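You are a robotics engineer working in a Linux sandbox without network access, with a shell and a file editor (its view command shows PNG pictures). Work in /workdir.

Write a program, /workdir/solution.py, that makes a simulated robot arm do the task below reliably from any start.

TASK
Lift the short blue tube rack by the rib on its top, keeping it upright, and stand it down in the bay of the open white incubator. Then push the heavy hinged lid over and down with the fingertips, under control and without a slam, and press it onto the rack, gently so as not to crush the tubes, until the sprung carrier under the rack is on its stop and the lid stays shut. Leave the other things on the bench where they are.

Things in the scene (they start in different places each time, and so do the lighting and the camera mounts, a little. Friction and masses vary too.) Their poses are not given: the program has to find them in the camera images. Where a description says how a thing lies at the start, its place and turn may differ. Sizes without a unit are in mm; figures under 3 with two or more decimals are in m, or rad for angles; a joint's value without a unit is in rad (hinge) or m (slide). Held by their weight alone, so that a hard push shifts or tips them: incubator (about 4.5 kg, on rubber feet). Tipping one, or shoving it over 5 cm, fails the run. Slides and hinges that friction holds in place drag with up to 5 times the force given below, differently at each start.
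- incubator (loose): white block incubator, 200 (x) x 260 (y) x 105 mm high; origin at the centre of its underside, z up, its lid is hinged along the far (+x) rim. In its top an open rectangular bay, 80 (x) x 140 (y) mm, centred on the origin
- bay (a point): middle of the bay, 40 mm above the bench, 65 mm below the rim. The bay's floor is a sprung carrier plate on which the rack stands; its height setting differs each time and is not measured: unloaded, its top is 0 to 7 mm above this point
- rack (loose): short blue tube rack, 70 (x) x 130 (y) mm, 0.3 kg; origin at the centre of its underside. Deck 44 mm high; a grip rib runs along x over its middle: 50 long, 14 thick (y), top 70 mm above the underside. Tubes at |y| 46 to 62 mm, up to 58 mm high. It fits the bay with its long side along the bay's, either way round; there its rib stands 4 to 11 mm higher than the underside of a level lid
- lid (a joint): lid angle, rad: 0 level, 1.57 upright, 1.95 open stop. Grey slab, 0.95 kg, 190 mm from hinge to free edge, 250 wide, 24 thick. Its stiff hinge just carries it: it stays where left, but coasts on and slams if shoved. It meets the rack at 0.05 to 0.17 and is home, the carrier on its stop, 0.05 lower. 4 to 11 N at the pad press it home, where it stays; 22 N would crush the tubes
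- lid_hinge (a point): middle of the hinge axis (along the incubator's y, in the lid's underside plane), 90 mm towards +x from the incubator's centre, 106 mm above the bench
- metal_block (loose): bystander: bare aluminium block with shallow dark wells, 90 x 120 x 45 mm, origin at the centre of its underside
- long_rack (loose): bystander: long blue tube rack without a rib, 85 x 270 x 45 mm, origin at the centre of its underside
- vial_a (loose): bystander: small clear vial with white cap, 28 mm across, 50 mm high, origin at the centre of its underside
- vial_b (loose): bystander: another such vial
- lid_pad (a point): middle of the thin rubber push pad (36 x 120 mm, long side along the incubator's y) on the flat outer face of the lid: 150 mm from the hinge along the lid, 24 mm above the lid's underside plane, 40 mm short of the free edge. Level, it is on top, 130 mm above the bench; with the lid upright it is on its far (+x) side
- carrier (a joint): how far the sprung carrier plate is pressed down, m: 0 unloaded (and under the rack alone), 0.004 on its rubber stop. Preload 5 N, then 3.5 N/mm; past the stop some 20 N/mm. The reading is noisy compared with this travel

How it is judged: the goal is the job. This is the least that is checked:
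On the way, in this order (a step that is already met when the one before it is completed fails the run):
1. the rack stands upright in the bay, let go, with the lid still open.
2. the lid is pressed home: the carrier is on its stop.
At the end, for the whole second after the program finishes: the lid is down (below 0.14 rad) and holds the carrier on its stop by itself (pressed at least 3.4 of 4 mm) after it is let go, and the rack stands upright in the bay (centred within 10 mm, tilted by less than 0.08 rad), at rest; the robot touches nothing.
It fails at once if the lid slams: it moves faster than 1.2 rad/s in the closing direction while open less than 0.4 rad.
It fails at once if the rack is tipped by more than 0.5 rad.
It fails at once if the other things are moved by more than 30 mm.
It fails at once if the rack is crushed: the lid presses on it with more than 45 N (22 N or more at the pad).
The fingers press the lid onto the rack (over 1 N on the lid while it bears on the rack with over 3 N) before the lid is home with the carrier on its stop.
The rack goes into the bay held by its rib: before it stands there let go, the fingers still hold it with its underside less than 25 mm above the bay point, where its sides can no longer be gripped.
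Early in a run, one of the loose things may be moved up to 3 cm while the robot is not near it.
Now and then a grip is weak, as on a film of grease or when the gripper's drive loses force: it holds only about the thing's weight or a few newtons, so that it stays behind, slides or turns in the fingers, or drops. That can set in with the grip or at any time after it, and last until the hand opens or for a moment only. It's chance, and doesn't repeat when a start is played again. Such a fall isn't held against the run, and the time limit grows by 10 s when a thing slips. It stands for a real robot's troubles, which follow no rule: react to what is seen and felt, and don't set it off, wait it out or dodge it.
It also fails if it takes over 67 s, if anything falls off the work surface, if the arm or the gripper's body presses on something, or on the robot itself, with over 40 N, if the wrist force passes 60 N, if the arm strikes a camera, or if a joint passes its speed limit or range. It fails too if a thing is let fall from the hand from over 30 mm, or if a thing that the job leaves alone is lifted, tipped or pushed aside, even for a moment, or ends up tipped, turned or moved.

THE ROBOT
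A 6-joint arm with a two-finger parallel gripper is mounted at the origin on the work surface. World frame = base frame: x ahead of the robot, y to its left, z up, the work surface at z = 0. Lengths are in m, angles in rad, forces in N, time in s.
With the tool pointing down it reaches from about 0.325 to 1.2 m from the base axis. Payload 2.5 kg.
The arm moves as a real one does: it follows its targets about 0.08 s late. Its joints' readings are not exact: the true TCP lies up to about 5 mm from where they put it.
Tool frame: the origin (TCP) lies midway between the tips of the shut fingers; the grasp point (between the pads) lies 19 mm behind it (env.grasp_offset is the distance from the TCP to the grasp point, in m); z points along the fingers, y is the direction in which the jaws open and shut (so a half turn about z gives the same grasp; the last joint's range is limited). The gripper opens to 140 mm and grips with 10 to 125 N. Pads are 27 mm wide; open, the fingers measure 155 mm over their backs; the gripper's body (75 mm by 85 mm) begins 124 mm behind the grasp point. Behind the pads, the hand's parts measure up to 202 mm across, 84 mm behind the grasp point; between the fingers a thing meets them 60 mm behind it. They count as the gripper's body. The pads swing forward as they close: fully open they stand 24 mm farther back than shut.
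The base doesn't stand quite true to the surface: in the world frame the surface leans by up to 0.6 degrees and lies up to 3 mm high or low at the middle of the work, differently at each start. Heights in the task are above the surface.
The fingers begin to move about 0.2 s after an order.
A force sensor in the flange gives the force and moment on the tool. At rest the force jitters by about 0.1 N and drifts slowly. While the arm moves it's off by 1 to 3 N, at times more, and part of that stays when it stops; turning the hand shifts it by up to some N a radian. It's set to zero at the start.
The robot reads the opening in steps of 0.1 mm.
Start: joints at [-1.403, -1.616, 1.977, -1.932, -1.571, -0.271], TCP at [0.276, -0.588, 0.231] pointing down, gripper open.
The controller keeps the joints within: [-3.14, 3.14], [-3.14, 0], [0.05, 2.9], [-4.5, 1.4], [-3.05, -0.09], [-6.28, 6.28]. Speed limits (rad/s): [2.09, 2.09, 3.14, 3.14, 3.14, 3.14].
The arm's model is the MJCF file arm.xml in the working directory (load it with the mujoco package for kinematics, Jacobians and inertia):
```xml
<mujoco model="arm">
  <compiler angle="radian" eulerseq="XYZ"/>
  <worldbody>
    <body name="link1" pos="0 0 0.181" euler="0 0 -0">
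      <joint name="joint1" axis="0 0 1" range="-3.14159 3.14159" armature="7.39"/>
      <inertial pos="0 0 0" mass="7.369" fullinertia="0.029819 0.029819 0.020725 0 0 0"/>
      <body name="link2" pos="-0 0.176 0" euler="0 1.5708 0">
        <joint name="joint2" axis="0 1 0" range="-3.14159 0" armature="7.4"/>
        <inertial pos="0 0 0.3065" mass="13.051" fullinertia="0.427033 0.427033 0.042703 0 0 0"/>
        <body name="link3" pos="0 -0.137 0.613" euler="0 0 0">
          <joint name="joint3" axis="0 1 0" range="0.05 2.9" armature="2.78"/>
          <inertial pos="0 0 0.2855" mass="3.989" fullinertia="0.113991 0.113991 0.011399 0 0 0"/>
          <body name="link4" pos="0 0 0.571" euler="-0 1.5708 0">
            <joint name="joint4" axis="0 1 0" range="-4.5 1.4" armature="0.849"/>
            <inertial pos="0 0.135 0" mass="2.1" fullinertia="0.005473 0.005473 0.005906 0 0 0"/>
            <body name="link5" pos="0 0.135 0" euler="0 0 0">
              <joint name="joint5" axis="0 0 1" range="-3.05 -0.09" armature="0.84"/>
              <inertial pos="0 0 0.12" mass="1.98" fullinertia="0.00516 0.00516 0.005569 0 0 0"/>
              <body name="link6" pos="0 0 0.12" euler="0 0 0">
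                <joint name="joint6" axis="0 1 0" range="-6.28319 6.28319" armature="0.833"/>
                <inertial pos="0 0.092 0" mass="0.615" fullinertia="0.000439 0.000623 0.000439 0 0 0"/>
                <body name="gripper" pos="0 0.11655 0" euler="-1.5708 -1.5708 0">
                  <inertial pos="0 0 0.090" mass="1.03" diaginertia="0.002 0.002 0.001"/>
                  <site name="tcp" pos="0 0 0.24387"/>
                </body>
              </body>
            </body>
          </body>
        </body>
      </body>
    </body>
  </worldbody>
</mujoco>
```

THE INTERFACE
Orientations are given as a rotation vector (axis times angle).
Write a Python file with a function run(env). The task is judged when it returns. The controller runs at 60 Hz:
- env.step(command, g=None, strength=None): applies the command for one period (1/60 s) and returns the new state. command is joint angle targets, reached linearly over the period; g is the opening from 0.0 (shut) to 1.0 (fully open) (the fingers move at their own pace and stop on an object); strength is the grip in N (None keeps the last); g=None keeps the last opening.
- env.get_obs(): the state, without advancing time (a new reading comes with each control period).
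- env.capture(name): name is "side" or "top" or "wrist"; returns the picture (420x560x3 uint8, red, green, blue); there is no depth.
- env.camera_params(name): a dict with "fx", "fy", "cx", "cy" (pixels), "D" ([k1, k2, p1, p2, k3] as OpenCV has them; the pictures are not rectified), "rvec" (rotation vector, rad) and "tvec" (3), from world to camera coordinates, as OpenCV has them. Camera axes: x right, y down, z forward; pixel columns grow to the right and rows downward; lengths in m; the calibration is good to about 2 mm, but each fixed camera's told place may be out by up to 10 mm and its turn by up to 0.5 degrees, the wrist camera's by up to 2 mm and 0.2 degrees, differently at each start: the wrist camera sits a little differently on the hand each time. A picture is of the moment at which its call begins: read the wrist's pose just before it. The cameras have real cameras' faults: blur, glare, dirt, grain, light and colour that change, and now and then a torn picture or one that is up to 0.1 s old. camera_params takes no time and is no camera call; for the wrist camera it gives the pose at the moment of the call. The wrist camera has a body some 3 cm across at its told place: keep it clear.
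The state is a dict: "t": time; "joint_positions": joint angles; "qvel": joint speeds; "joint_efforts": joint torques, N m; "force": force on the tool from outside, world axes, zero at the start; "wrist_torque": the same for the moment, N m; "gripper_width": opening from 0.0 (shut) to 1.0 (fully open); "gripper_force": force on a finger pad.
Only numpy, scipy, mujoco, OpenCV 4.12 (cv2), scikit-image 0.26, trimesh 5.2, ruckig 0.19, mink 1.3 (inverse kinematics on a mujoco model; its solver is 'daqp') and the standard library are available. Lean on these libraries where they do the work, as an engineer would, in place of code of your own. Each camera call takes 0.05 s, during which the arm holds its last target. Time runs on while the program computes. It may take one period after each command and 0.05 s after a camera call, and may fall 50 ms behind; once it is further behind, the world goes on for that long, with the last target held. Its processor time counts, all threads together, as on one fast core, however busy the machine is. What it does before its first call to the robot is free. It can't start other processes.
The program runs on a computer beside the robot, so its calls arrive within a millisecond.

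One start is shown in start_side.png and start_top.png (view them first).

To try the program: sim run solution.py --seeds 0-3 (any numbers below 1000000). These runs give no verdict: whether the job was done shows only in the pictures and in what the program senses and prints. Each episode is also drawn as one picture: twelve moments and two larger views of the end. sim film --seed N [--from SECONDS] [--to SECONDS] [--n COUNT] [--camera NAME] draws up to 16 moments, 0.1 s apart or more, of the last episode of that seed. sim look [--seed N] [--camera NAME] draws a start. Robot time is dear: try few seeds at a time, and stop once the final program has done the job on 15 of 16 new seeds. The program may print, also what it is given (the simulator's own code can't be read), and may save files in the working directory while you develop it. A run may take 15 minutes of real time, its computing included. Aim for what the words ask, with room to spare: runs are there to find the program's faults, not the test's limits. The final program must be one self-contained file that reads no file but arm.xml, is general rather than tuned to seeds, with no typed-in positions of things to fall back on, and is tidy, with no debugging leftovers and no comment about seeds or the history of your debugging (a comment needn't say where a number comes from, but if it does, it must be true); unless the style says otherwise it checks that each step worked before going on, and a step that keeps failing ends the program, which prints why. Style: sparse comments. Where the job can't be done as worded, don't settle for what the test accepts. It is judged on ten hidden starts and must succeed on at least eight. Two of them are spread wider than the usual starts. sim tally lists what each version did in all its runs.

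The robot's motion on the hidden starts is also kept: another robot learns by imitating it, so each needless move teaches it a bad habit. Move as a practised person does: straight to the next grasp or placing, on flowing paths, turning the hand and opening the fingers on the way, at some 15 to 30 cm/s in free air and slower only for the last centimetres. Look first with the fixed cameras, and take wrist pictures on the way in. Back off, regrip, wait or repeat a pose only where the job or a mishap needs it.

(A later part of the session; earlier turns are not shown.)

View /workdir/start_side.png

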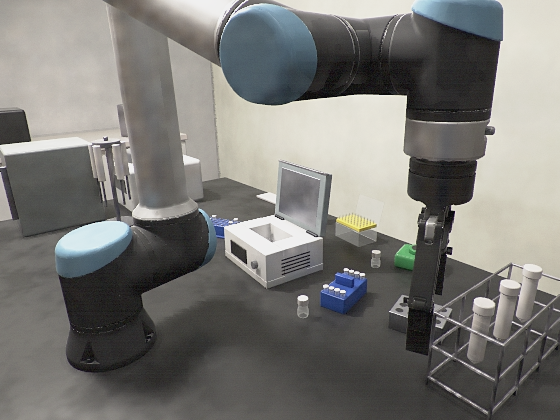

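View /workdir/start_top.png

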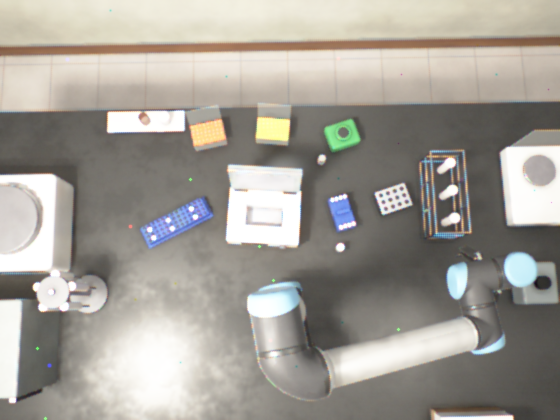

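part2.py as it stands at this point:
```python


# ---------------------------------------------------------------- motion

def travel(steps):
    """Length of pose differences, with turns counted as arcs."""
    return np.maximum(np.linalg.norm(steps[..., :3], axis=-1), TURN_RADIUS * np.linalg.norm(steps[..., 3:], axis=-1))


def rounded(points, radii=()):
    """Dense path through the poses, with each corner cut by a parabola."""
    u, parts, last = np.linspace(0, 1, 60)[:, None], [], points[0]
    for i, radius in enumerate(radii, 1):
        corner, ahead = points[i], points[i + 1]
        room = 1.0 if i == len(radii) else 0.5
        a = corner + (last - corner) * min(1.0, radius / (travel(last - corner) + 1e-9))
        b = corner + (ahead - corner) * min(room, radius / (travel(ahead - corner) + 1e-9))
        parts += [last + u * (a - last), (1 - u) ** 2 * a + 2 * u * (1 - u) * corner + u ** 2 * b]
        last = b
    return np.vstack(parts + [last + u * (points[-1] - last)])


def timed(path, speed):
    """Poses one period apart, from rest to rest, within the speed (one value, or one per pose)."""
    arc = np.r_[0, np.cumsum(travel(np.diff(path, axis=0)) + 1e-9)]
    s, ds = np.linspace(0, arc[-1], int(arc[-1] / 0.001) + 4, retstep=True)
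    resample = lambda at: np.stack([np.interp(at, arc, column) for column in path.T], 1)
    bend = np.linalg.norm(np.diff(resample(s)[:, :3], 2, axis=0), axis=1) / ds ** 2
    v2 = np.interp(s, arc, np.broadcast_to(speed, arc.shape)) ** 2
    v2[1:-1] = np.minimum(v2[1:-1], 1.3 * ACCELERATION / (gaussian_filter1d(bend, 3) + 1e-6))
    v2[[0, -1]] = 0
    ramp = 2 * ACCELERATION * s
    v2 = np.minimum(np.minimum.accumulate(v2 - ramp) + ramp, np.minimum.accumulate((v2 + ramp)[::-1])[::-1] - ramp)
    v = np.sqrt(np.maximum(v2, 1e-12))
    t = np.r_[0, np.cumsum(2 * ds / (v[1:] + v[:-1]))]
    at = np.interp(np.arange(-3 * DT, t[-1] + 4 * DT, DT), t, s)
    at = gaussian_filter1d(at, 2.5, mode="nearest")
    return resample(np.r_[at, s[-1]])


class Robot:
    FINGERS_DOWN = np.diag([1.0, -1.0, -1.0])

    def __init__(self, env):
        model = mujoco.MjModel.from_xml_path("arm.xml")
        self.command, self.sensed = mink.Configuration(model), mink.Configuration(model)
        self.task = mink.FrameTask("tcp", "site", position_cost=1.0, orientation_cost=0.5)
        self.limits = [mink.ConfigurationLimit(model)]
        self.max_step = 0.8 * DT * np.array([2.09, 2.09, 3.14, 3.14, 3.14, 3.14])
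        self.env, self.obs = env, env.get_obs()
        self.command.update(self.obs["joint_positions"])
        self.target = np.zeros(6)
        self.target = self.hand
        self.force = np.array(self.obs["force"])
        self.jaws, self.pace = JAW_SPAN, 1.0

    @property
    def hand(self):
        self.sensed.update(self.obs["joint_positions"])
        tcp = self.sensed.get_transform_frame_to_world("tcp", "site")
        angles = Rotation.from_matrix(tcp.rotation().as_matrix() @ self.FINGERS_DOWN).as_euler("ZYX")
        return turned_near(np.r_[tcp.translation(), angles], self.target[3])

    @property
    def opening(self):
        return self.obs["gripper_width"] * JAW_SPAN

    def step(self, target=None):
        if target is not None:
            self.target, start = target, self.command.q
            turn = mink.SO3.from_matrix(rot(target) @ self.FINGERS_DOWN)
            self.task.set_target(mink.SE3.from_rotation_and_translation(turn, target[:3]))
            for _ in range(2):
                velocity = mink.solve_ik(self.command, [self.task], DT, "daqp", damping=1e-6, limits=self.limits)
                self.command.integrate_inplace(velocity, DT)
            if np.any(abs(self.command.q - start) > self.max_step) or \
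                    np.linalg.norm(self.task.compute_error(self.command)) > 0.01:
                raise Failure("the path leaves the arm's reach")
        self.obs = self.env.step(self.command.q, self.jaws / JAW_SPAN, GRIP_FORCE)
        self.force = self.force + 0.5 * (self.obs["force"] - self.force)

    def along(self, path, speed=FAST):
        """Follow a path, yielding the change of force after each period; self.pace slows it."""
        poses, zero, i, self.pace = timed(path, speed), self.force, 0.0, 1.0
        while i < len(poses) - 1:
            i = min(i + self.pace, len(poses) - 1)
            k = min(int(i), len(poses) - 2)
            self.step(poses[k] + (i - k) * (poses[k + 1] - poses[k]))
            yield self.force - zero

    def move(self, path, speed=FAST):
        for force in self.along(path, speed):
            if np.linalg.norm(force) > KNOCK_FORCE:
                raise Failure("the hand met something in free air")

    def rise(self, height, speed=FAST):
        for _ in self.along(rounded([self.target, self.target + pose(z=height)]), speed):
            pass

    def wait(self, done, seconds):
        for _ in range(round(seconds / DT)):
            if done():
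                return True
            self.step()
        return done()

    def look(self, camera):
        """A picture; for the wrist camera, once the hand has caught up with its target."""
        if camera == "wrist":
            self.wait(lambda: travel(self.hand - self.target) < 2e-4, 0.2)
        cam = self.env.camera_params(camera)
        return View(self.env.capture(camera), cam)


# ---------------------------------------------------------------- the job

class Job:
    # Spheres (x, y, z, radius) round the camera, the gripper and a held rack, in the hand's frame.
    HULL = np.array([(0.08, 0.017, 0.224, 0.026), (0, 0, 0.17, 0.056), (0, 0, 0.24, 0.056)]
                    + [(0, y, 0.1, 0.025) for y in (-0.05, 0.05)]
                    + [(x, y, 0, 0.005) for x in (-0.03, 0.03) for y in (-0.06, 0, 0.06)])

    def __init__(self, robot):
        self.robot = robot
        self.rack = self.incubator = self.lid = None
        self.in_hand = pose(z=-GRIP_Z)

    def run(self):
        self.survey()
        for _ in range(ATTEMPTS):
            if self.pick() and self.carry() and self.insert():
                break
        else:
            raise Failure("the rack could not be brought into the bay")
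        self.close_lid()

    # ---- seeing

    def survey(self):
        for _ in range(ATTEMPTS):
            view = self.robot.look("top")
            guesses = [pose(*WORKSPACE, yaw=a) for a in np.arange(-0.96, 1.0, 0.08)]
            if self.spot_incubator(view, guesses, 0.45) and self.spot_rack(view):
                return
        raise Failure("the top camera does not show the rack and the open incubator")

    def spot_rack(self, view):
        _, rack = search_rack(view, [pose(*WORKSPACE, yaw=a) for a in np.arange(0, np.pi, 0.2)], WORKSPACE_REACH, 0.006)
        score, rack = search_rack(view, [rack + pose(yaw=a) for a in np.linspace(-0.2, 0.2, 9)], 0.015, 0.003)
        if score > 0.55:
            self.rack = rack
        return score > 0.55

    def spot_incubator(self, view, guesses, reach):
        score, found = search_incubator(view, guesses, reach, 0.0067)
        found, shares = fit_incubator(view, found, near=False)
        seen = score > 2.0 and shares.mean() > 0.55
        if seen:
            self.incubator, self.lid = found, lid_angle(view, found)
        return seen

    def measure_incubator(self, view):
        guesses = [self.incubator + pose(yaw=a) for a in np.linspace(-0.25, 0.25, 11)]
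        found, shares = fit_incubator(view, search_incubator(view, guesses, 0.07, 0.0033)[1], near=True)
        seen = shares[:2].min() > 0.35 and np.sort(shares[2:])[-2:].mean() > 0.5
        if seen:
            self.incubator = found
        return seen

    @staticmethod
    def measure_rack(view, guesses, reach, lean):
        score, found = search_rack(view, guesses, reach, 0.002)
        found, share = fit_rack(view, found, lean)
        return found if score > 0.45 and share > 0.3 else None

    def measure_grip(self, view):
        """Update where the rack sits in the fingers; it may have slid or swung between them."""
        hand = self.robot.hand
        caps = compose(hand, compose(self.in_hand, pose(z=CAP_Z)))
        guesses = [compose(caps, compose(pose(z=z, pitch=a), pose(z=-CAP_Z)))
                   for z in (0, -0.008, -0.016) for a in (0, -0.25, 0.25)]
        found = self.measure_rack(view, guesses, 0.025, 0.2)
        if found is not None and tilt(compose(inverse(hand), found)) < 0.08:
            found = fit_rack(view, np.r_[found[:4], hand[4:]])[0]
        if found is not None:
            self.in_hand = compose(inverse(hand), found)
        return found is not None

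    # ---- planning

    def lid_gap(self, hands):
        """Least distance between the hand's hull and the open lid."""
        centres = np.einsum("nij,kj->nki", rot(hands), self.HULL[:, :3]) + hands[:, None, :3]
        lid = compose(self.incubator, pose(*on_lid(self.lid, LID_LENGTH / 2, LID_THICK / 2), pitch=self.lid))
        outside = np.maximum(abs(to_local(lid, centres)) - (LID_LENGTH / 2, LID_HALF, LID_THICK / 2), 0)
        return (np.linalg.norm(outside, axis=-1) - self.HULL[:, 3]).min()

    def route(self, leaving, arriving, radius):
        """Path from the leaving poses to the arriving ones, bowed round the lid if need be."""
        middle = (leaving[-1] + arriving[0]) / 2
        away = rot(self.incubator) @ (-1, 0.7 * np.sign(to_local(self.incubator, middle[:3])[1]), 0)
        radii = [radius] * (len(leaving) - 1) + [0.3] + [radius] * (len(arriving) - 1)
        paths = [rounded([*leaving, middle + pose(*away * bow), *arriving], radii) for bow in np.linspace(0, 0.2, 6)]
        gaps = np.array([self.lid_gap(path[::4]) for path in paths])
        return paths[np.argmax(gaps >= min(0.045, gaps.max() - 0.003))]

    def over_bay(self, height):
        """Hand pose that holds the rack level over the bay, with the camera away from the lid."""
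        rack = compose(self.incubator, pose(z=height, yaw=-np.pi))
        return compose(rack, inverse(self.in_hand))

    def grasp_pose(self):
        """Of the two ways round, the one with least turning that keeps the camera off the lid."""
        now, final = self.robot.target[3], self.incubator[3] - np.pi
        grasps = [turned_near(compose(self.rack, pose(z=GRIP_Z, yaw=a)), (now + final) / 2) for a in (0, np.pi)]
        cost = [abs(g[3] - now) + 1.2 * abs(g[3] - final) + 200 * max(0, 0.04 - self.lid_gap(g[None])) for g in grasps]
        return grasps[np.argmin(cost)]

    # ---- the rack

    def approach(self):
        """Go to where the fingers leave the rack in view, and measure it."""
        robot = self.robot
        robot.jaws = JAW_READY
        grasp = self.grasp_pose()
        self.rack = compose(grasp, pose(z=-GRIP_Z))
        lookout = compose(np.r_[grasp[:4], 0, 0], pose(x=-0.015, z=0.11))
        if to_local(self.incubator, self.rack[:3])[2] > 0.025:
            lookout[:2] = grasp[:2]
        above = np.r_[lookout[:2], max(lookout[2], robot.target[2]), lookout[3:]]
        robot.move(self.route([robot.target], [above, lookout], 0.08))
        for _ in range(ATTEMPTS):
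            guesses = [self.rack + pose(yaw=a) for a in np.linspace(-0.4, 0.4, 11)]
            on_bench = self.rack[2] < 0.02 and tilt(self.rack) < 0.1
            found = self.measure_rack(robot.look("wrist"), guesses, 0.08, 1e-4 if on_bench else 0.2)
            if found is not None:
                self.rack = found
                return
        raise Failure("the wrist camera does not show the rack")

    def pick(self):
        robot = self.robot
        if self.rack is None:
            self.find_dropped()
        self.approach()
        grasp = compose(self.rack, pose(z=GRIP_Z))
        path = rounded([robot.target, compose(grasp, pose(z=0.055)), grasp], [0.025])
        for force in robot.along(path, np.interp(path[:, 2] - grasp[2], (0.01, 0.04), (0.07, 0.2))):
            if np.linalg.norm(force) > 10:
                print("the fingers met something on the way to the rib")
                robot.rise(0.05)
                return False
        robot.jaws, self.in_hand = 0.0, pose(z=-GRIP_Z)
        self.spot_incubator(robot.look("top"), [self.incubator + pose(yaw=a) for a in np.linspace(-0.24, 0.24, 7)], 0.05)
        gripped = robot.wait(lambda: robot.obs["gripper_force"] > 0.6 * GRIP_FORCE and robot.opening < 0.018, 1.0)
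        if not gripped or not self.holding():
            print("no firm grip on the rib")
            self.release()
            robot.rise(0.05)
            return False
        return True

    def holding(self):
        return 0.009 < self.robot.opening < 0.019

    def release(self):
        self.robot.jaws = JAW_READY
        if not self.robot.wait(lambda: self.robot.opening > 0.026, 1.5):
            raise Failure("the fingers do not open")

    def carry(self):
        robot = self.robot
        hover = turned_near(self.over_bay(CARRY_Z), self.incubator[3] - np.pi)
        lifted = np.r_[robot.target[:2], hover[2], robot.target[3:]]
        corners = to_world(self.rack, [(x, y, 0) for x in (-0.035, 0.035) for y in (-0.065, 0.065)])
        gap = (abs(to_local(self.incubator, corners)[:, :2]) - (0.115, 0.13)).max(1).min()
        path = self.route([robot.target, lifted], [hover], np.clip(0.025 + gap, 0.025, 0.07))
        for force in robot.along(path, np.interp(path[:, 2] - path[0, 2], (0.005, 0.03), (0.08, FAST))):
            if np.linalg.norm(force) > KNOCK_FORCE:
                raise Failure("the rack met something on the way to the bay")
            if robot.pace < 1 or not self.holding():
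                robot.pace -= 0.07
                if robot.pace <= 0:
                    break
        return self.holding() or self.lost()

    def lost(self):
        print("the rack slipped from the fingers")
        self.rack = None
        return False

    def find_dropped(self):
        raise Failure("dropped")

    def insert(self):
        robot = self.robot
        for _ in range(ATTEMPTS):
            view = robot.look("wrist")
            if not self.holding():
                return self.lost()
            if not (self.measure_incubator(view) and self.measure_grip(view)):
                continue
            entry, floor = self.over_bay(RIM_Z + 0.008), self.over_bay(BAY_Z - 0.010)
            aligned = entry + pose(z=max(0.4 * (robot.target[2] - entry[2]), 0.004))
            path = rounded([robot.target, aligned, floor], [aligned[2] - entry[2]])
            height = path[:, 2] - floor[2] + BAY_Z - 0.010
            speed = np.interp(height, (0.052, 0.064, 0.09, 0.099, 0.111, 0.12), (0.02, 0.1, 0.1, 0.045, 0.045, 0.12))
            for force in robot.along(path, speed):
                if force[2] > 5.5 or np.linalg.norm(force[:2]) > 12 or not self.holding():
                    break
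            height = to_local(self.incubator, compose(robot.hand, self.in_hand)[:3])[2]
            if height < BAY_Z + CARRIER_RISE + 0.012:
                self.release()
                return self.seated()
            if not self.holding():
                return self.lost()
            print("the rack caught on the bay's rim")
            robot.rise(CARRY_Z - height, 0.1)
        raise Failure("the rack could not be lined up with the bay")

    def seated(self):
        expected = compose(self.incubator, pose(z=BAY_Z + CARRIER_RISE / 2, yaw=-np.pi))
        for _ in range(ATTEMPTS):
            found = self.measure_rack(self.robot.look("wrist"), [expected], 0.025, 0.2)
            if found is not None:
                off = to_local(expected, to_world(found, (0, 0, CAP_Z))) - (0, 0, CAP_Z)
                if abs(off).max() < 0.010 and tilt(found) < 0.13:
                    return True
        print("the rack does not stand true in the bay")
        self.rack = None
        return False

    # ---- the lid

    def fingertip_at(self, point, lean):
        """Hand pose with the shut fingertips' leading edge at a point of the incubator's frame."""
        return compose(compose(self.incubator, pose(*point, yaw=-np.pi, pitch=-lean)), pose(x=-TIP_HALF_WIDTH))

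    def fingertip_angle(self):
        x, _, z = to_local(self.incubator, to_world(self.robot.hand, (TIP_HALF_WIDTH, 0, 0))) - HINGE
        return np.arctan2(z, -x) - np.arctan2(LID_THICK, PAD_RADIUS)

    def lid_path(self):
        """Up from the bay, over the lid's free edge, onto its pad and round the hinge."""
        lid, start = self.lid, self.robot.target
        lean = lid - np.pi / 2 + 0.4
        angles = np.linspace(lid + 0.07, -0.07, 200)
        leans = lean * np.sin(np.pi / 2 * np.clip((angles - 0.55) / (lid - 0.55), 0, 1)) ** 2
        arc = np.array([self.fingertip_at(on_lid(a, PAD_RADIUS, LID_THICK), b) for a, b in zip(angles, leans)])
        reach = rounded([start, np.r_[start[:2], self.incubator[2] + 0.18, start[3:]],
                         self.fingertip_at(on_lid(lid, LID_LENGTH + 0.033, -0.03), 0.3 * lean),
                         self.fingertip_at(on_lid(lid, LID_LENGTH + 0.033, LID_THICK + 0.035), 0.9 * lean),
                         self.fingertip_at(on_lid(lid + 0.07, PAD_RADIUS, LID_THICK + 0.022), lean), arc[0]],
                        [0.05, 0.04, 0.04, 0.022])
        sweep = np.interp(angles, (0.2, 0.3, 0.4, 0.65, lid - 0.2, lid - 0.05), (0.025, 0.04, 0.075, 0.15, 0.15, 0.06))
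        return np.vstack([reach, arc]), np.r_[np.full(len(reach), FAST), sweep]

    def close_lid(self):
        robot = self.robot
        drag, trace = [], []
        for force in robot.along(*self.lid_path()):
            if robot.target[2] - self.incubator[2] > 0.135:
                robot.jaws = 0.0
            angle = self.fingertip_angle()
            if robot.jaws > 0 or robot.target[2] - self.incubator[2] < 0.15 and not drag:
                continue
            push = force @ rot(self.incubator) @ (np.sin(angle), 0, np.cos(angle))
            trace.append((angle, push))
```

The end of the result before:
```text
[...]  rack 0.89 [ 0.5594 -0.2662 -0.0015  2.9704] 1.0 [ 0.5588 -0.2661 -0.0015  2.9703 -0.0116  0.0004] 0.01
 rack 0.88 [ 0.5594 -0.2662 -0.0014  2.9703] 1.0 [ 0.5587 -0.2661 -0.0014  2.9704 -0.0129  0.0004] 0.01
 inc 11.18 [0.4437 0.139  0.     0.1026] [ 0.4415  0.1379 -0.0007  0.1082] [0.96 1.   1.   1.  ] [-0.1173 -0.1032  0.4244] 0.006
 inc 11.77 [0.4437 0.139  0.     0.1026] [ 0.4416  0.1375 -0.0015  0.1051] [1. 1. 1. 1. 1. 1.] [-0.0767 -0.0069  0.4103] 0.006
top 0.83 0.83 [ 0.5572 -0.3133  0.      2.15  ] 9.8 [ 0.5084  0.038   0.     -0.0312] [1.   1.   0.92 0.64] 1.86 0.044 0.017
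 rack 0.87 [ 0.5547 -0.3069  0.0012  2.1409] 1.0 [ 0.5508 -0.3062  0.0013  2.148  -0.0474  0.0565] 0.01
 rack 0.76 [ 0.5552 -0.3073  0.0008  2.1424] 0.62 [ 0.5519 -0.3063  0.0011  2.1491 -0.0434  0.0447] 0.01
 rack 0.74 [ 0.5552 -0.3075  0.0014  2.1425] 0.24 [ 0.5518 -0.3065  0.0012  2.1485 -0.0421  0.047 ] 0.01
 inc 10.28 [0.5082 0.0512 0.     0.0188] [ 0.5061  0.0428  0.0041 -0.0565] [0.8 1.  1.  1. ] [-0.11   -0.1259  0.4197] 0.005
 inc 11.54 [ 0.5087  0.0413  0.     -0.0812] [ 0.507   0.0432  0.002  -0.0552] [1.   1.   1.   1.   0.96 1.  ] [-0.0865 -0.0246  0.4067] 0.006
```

```bash
cd /workdir; python - <<'E'
s=open('part2.py').read()
s=s[:s.index("    def fingertip_at")]+'''    def fingertip_at(self, point, lean):
        """Hand pose with the shut fingertips' leading edge at a point of the incubator's frame."""
        zero = np.zeros_like(lean)
        tcp = point + TIP_HALF_WIDTH * np.stack([np.cos(lean), zero, -np.sin(lean)], -1)
        angles = np.stack([zero + self.incubator[3] - np.pi, -lean, zero], -1)
        return np.concatenate([to_world(self.incubator, tcp), angles], -1)

    def fingertip_angle(self):
        """The lid's angle if its pad is under the fingertips."""
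        x, _, z = to_local(self.incubator, to_world(self.robot.hand, (TIP_HALF_WIDTH, 0, 0))) - HINGE
        return np.arctan2(z, -x) - np.arctan2(LID_THICK, PAD_RADIUS)

    def lid_path(self):
        """Up from the bay, over the lid's free edge, onto its pad and round the hinge."""
        lid, start = self.lid, self.robot.target
        lean = lid - np.pi / 2 + 0.4
        angles = np.linspace(lid + 0.07, -0.07, 300)
        leans = lean * np.sin(np.pi / 2 * np.clip((angles - 0.55) / (lid - 0.55), 0, 1)) ** 2
        arc = self.fingertip_at(on_lid(angles, PAD_RADIUS, LID_THICK), leans)
        points = [np.r_[start[:2], self.incubator[2] + 0.18, start[3:]],
                  self.fingertip_at(on_lid(lid, LID_LENGTH + 0.033, -0.035), 0.3 * lean),
                  self.fingertip_at(on_lid(lid, LID_LENGTH + 0.033, LID_THICK + 0.038), 0.9 * lean),
                  self.fingertip_at(on_lid(lid + 0.07, PAD_RADIUS, LID_THICK + 0.022), lean)]
        if start[2] > points[0][2]:
            points = points[2:]
        reach = rounded([start, *points, arc[0]], [0.045] * (len(points) - 1) + [0.022])
        sweep = np.interp(angles, (0.2, 0.3, 0.4, 0.65, lid - 0.2, lid - 0.05), (0.025, 0.04, 0.075, 0.15, 0.15, 0.06))
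        return np.vstack([reach, arc]), np.r_[np.full(len(reach), FAST), sweep]

    def get_behind_lid(self):
        """Returns the rest of the motion, once the fingertips are down behind the lid."""
        robot = self.robot
        for _ in range(2):
            motion = robot.along(*self.lid_path())
            for force in motion:
                if robot.target[2] > self.incubator[2] + 0.13:
                    robot.jaws = 0.0
                tip = to_local(self.incubator, robot.target[:3])
                if tip[0] > HINGE[0] and np.linalg.norm(tip - HINGE) < PAD_RADIUS + 0.02:
                    return motion
                if np.linalg.norm(force) > 10:
                    break
            print("the fingers met the lid sooner than expected")
            robot.rise(self.incubator[2] + HINGE[2] + LID_LENGTH + 0.04 - robot.target[2])
            self.lid = LID_STOP
        raise Failure("the fingers could not get behind the lid")

    def close_lid(self):
        """Swing the lid down, then press until the carrier's spring gives way to its stiff stop."""
        robot, drag, trace, home = self.robot, [], [], False
        for force in self.get_behind_lid():
            angle = self.fingertip_angle()
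            push = force @ rot(self.incubator) @ (np.sin(angle), 0, np.cos(angle))
            if angle > 0.23:
                drag = drag[-14:] + [push]
                if push > KNOCK_FORCE:
                    break
                continue
            push -= np.median(drag)
            trace.append((angle * PAD_RADIUS, push))
            robot.pace += 0.5 * (np.clip(1 - push / PRESS_FORCE, 0.12, 1) - robot.pace)
            home = push > PRESS_FORCE and self.stiffness(trace) > 1400
            if home or push > PRESS_LIMIT:
                break
        robot.wait(lambda: False, 0.15)
        angle = self.fingertip_angle()
        path = rounded([robot.target, robot.target + pose(z=0.06)])
        robot.move(path, np.interp(path[:, 2] - path[0, 2], (0.003, 0.012), (0.04, 0.2)))
        if not home or angle > 0.16:
            raise Failure(f"the lid did not go home: it stopped at {angle:.2f} rad")
        print(f"the lid is home at {angle:.2f} rad, pressed with {push:.1f} N")

    @staticmethod
    def stiffness(trace):
        """Rise of the push, in N/m, over the last millimetre of the pad's travel."""
        height, push = np.array(trace).T
        last = height < height[-1] + 0.001
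        return -np.polyfit(height[last], push[last], 1)[0] if last.sum() > 3 else 0.0


def run(env):
    try:
        Job(Robot(env)).run()
    except Failure as why:
        print(f"stopped: {why}")
'''
s=s.replace('''        raise Failure("dropped")
''','''        """Search below the hand, from the bench up to the incubator's top."""
        robot = self.robot
        robot.jaws = JAW_READY
        for height in (0.16, 0.24, 0.32):
            if robot.target[2] < self.incubator[2] + height:
                robot.rise(self.incubator[2] + height - robot.target[2])
            view = robot.look("wrist")
            guesses = [pose(*robot.target[:2], self.incubator[2] + z, a)
                       for z in (0, BAY_Z, 0.075, RIM_Z) for a in np.arange(0, np.pi, 0.2)]
            rough = search_rack(view, guesses, height, 0.004)[1]
            guesses = [rough + pose(z=z, yaw=a) for z in (-0.015, 0, 0.015) for a in (-0.1, 0, 0.1)]
            found = self.measure_rack(view, guesses, 0.02, 0.2)
            if found is not None:
                self.rack = found if found[2] > self.incubator[2] + 0.02 else np.r_[found[:4], 0, 0]
                return
        raise Failure("the dropped rack is not standing anywhere below the hand")
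''')
s=s.replace('''        robot.move(path, np.interp(path[:, 2] - path[0, 2], (0.003, 0.012), (0.04, 0.2)))
''','''        for _ in robot.along(path, np.interp(path[:, 2] - path[0, 2], (0.003, 0.012), (0.04, 0.2))):
            pass
''')
open('part2.py','w').write(s)
E
cat part1.py part2.py > solution.py
cat > devtail.py <<'E'

import pickle, os, time
np.set_printoptions(precision=4,suppress=True,linewidth=170)
class Spy:
    def __init__(s,env): s.e=env; s.log=[]; s.pics=[]; s.cp=None; s.robot=None
    def get_obs(s): return s.e.get_obs()
    def camera_params(s,n): s.cp=s.e.camera_params(n); return s.cp
    def capture(s,n):
        im=s.e.capture(n); s.pics.append((n,im,s.cp,s.robot.obs['t'],s.robot.obs['joint_positions'])); return im
    def step(s,q,g,f):
        o=s.e.step(q,g,f); s.log.append((o,s.robot.target,g)); return o
def _trace(name,fmt):
    f=getattr(Job,name)
    def w(self,*a,**k):
        r=f(self,*a,**k); print(f"{self.robot.obs['t']:.2f} {name}",fmt(self,r)); return r
    setattr(Job,name,w)
_trace('survey',lambda j,r:(j.rack[:4],j.incubator[:4],round(j.lid,2)))
_trace('approach',lambda j,r:j.rack)
_trace('pick',lambda j,r:(r,j.incubator[:4],round(j.lid,2)))
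_trace('carry',lambda j,r:r)
_trace('measure_incubator',lambda j,r:(r,j.incubator[:4]))
_trace('measure_grip',lambda j,r:(r,j.in_hand))
_trace('seated',lambda j,r:(r,to_local(j.incubator,compose(j.robot.hand,j.in_hand)[:3])))
_trace('close_lid',lambda j,r:'')
_fr,_sr,_fi=fit_rack,search_rack,fit_incubator
Q=[]
def fit_rack(*a,**k):
    r=_fr(*a,**k); Q.append(f'f{r[1]:.2f}/t{tilt(r[0]):.2f}'); return r
def search_rack(*a,**k):
    r=_sr(*a,**k); Q.append(f's{r[0]:.2f}'); return r
def fit_incubator(*a,**k):
    r=_fi(*a,**k); Q.append('i'+str(np.round(r[1],1))); return r
def run(env):
    spy=Spy(env); robot=spy.robot=Robot(spy); job=Job(robot)
    try:
        job.run()
        if REPROBE:
            n=len(spy.log); robot.wait(lambda:False,1.5)
            robot.rise(-.05)
            for f in robot.along(rounded([robot.target,robot.target+pose(z=-.013)]),.004):
                if f[2]>10: break
            robot.rise(.04)
    except Failure as why: print('stopped:',why)
    finally:
        print(' '.join(Q))
        tag='%05d'%(int(abs(spy.pics[0][2]['tvec'][0])*1e6)%100000); print('tag',tag)
        pickle.dump((spy.log,spy.pics,job.incubator),open(f'd/run{tag}.pkl','wb'))
E
cat > mk.sh <<'E'
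(cat solution.py devtail.py; echo "REPROBE=${1:-0}"; cat ${2:-/dev/null}) > dev.py
E
cat > offl.py <<'E'
from solution import *
import time
np.set_printoptions(precision=3,suppress=True)
class E:
    q=np.array([-1.403, -1.616, 1.977, -1.932, -1.571, -0.271]); n=0; mx=0
    def get_obs(s): return dict(joint_positions=s.q,force=np.zeros(3),gripper_width=.1,t=s.n/60)
    def step(s,q,g,f): s.mx=max(s.mx,(abs(q-s.q)*60/[2.09,2.09,3.14,3.14,3.14,3.14]).max()); s.q=q.copy(); s.n+=1; return s.get_obs()
rng=np.random.default_rng(0)
for k in range(40):
    e=E(); r=Robot(e); j=Job(r); j.incubator=pose(rng.uniform(.36,.66),rng.uniform(-.15,.22),0,rng.uniform(-.4,.4)); j.lid=rng.uniform(1.55,1.95)
    while 1:
        j.rack=pose(rng.uniform(.32,.72),rng.uniform(-.45,-.15),0,rng.uniform(0,3.14))
        if abs(to_local(j.incubator,j.rack[:3])[1])>.2: break
    try:
        t=time.time(); g=j.grasp_pose(); lo=compose(g,pose(x=-.015,z=.11)); p=j.route([r.target],[np.r_[lo[:2],.231,lo[3:]],lo],.08); g1=j.lid_gap(p); r.move(p); r.move(rounded([lo,g])); t1=e.n/60
        P=[]; ro=j.route; j.route=lambda *a:(P.append(ro(*a)),P[-1])[1]
        j.carry(); t2=e.n/60; r.move(rounded([r.target,j.over_bay(.043)])); t3=e.n/60
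        p,v=j.lid_path(); r.move(p,v)
        reach=p[:-300]; pts=np.array([(x,0,z) for x in (-.0135,.0135) for z in (0,.02,.04,.06)]+[(x,0,z) for x in (-.02,.02) for z in (.07,.1,.13)])
        j.HULL=np.vstack([np.c_[pts,np.zeros(len(pts))],Job.HULL[:3]]); gl=j.lid_gap(reach[:-100]); j.HULL=Job.HULL
        print(j.incubator[[0,1,3]],j.rack[:2],np.array([g1,j.lid_gap(P[0]),gl,t1,t2-t1,e.n/60-t3,e.mx,(time.time()-t)/e.n*1e3]))
    except Failure as f: print(j.incubator,j.lid,j.rack,f,r.target)
E
python offl.py
```

```text
[ 0.551 -0.05  -0.367] [ 0.646 -0.449] [0.182 0.045 0.016 3.2   2.667 6.117 0.623 0.173]
[ 0.37   0.12  -0.259] [ 0.537 -0.36 ] [0.25  0.054 0.021 2.9   2.9   6.6   0.557 0.172]
[ 0.368 -0.104  0.136] [ 0.566 -0.335] [0.063 0.053 0.02  3.05  2.367 6.467 0.599 0.173]
[0.654 0.104 0.12 ] [ 0.476 -0.409] [0.42  0.072 0.02  2.6   2.9   6.483 0.567 0.173]
[ 0.518 -0.035 -0.011] [ 0.694 -0.343] [0.117 0.045 0.021 3.367 2.317 6.6   0.569 0.171]
[ 0.457  0.07  -0.13 ] [ 0.676 -0.382] [0.256 0.053 0.018 3.233 2.967 6.333 0.517 0.168]
[0.385 0.158 0.23 ] [ 0.671 -0.432] [0.436 0.048 0.017 3.183 3.317 6.233 0.462 0.167]
[0.405 0.017 0.237] [ 0.341 -0.329] [0.245 0.06  0.017 2.633 2.217 6.233 0.552 0.17 ]
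[ 0.387  0.065 -0.161] [ 0.4   -0.167] [0.066 0.054 0.02  3.25  1.867 6.483 0.705 0.172]
[0.392 0.083 0.342] [ 0.702 -0.3  ] [0.265 0.056 0.019 3.5   2.783 6.35  0.501 0.167]
[0.546 0.218 0.359] [ 0.623 -0.301] [0.381 0.067 0.019 3.267 2.833 6.35  0.491 0.17 ]
[0.596 0.003 0.188] [ 0.693 -0.416] [0.237 0.047 0.02  3.217 2.5   6.5   0.557 0.171]
[ 0.638  0.208 -0.388] [ 0.712 -0.163] [0.122 0.068 0.021 3.85  2.467 6.6   0.529 0.171]
[0.652 0.179 0.258] [ 0.413 -0.209] [0.385 0.067 0.019 3.067 2.583 6.367 0.657 0.167]
[ 0.44   0.049 -0.046] [ 0.336 -0.23 ] [0.174 0.075 0.021 2.967 2.217 6.633 0.695 0.169]
[ 0.369  0.116 -0.387] [ 0.525 -0.171] [0.054 0.02  0.02  3.4   2.533 6.533 0.532 0.166]
[ 0.612 -0.125 -0.125] [ 0.37  -0.364] [0.274 0.066 0.019 2.567 2.217 6.35  0.666 0.171]
[0.526 0.15  0.048] [ 0.485 -0.205] [0.193 0.052 0.018 3.217 2.233 6.267 0.662 0.173]
[ 0.648 -0.013  0.042] [ 0.659 -0.406] [0.232 0.057 0.019 3.183 2.367 6.433 0.535 0.169]
[ 0.633 -0.134  0.258] [ 0.652 -0.447] [0.187 0.065 0.018 3.1   2.083 6.333 0.457 0.169]
[ 0.384  0.091 -0.181] [ 0.698 -0.412] [0.334 0.052 0.02  3.3   3.383 6.483 0.604 0.168]
[ 0.378 -0.009 -0.056] [ 0.524 -0.347] [0.132 0.063 0.019 2.933 2.45  6.367 0.639 0.175]
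[ 0.455 -0.082  0.304] [ 0.387 -0.331] [0.175 0.075 0.021 3.1   1.967 6.55  0.589 0.174]
[ 0.528  0.064 -0.245] [ 0.529 -0.423] [0.271 0.049 0.019 2.95  2.717 6.4   0.614 0.171]
[ 0.531 -0.148  0.218] [ 0.556 -0.354] [0.099 0.078 0.021 2.983 1.85  6.667 0.559 0.173]
[ 0.562 -0.078  0.062] [ 0.705 -0.428] [0.166 0.059 0.019 3.283 2.383 6.433 0.512 0.174]
[ 0.583 -0.084 -0.09 ] [ 0.61  -0.424] [0.145 0.051 0.016 3.    2.267 6.133 0.445 0.173]
[0.622 0.025 0.33 ] [ 0.686 -0.412] [0.28  0.074 0.02  3.267 2.533 6.533 0.552 0.171]
[0.381 0.171 0.107] [ 0.385 -0.248] [0.264 0.066 0.019 2.95  2.45  6.383 0.502 0.168]
[0.573 0.02  0.006] [ 0.357 -0.276] [0.305 0.075 0.02  2.817 2.267 6.55  0.559 0.171]
[0.602 0.031 0.391] [ 0.705 -0.21 ] [0.1   0.059 0.017 3.7   1.95  6.2   0.482 0.168]
[0.604 0.073 0.124] [ 0.346 -0.2  ] [0.322 0.077 0.021 3.083 2.3   6.617 0.598 0.168]
[0.458 0.218 0.225] [ 0.489 -0.187] [0.238 0.067 0.019 3.283 2.4   6.367 0.502 0.168]
[0.573 0.142 0.239] [ 0.639 -0.382] [0.366 0.063 0.018 3.167 2.85  6.283 0.461 0.167]
[ 0.485  0.05  -0.31 ] [ 0.32  -0.227] [0.174 0.065 0.018 3.217 2.117 6.333 0.593 0.168]
[0.402 0.11  0.257] [ 0.658 -0.323] [0.291 0.046 0.021 3.333 2.767 6.667 0.589 0.163]
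[0.652 0.036 0.203] [ 0.438 -0.22 ] [0.295 0.077 0.021 3.1   2.15  6.617 0.617 0.169]
[ 0.388 -0.005 -0.341] [ 0.491 -0.323] [0.086 0.058 0.019 2.883 2.5   6.367 0.741 0.168]
[0.397 0.195 0.147] [ 0.679 -0.275] [0.312 0.047 0.021 3.5   2.967 6.567 0.554 0.166]
[0.573 0.061 0.261] [ 0.645 -0.151] [0.079 0.046 0.019 3.717 1.833 6.4   0.501 0.166]
```

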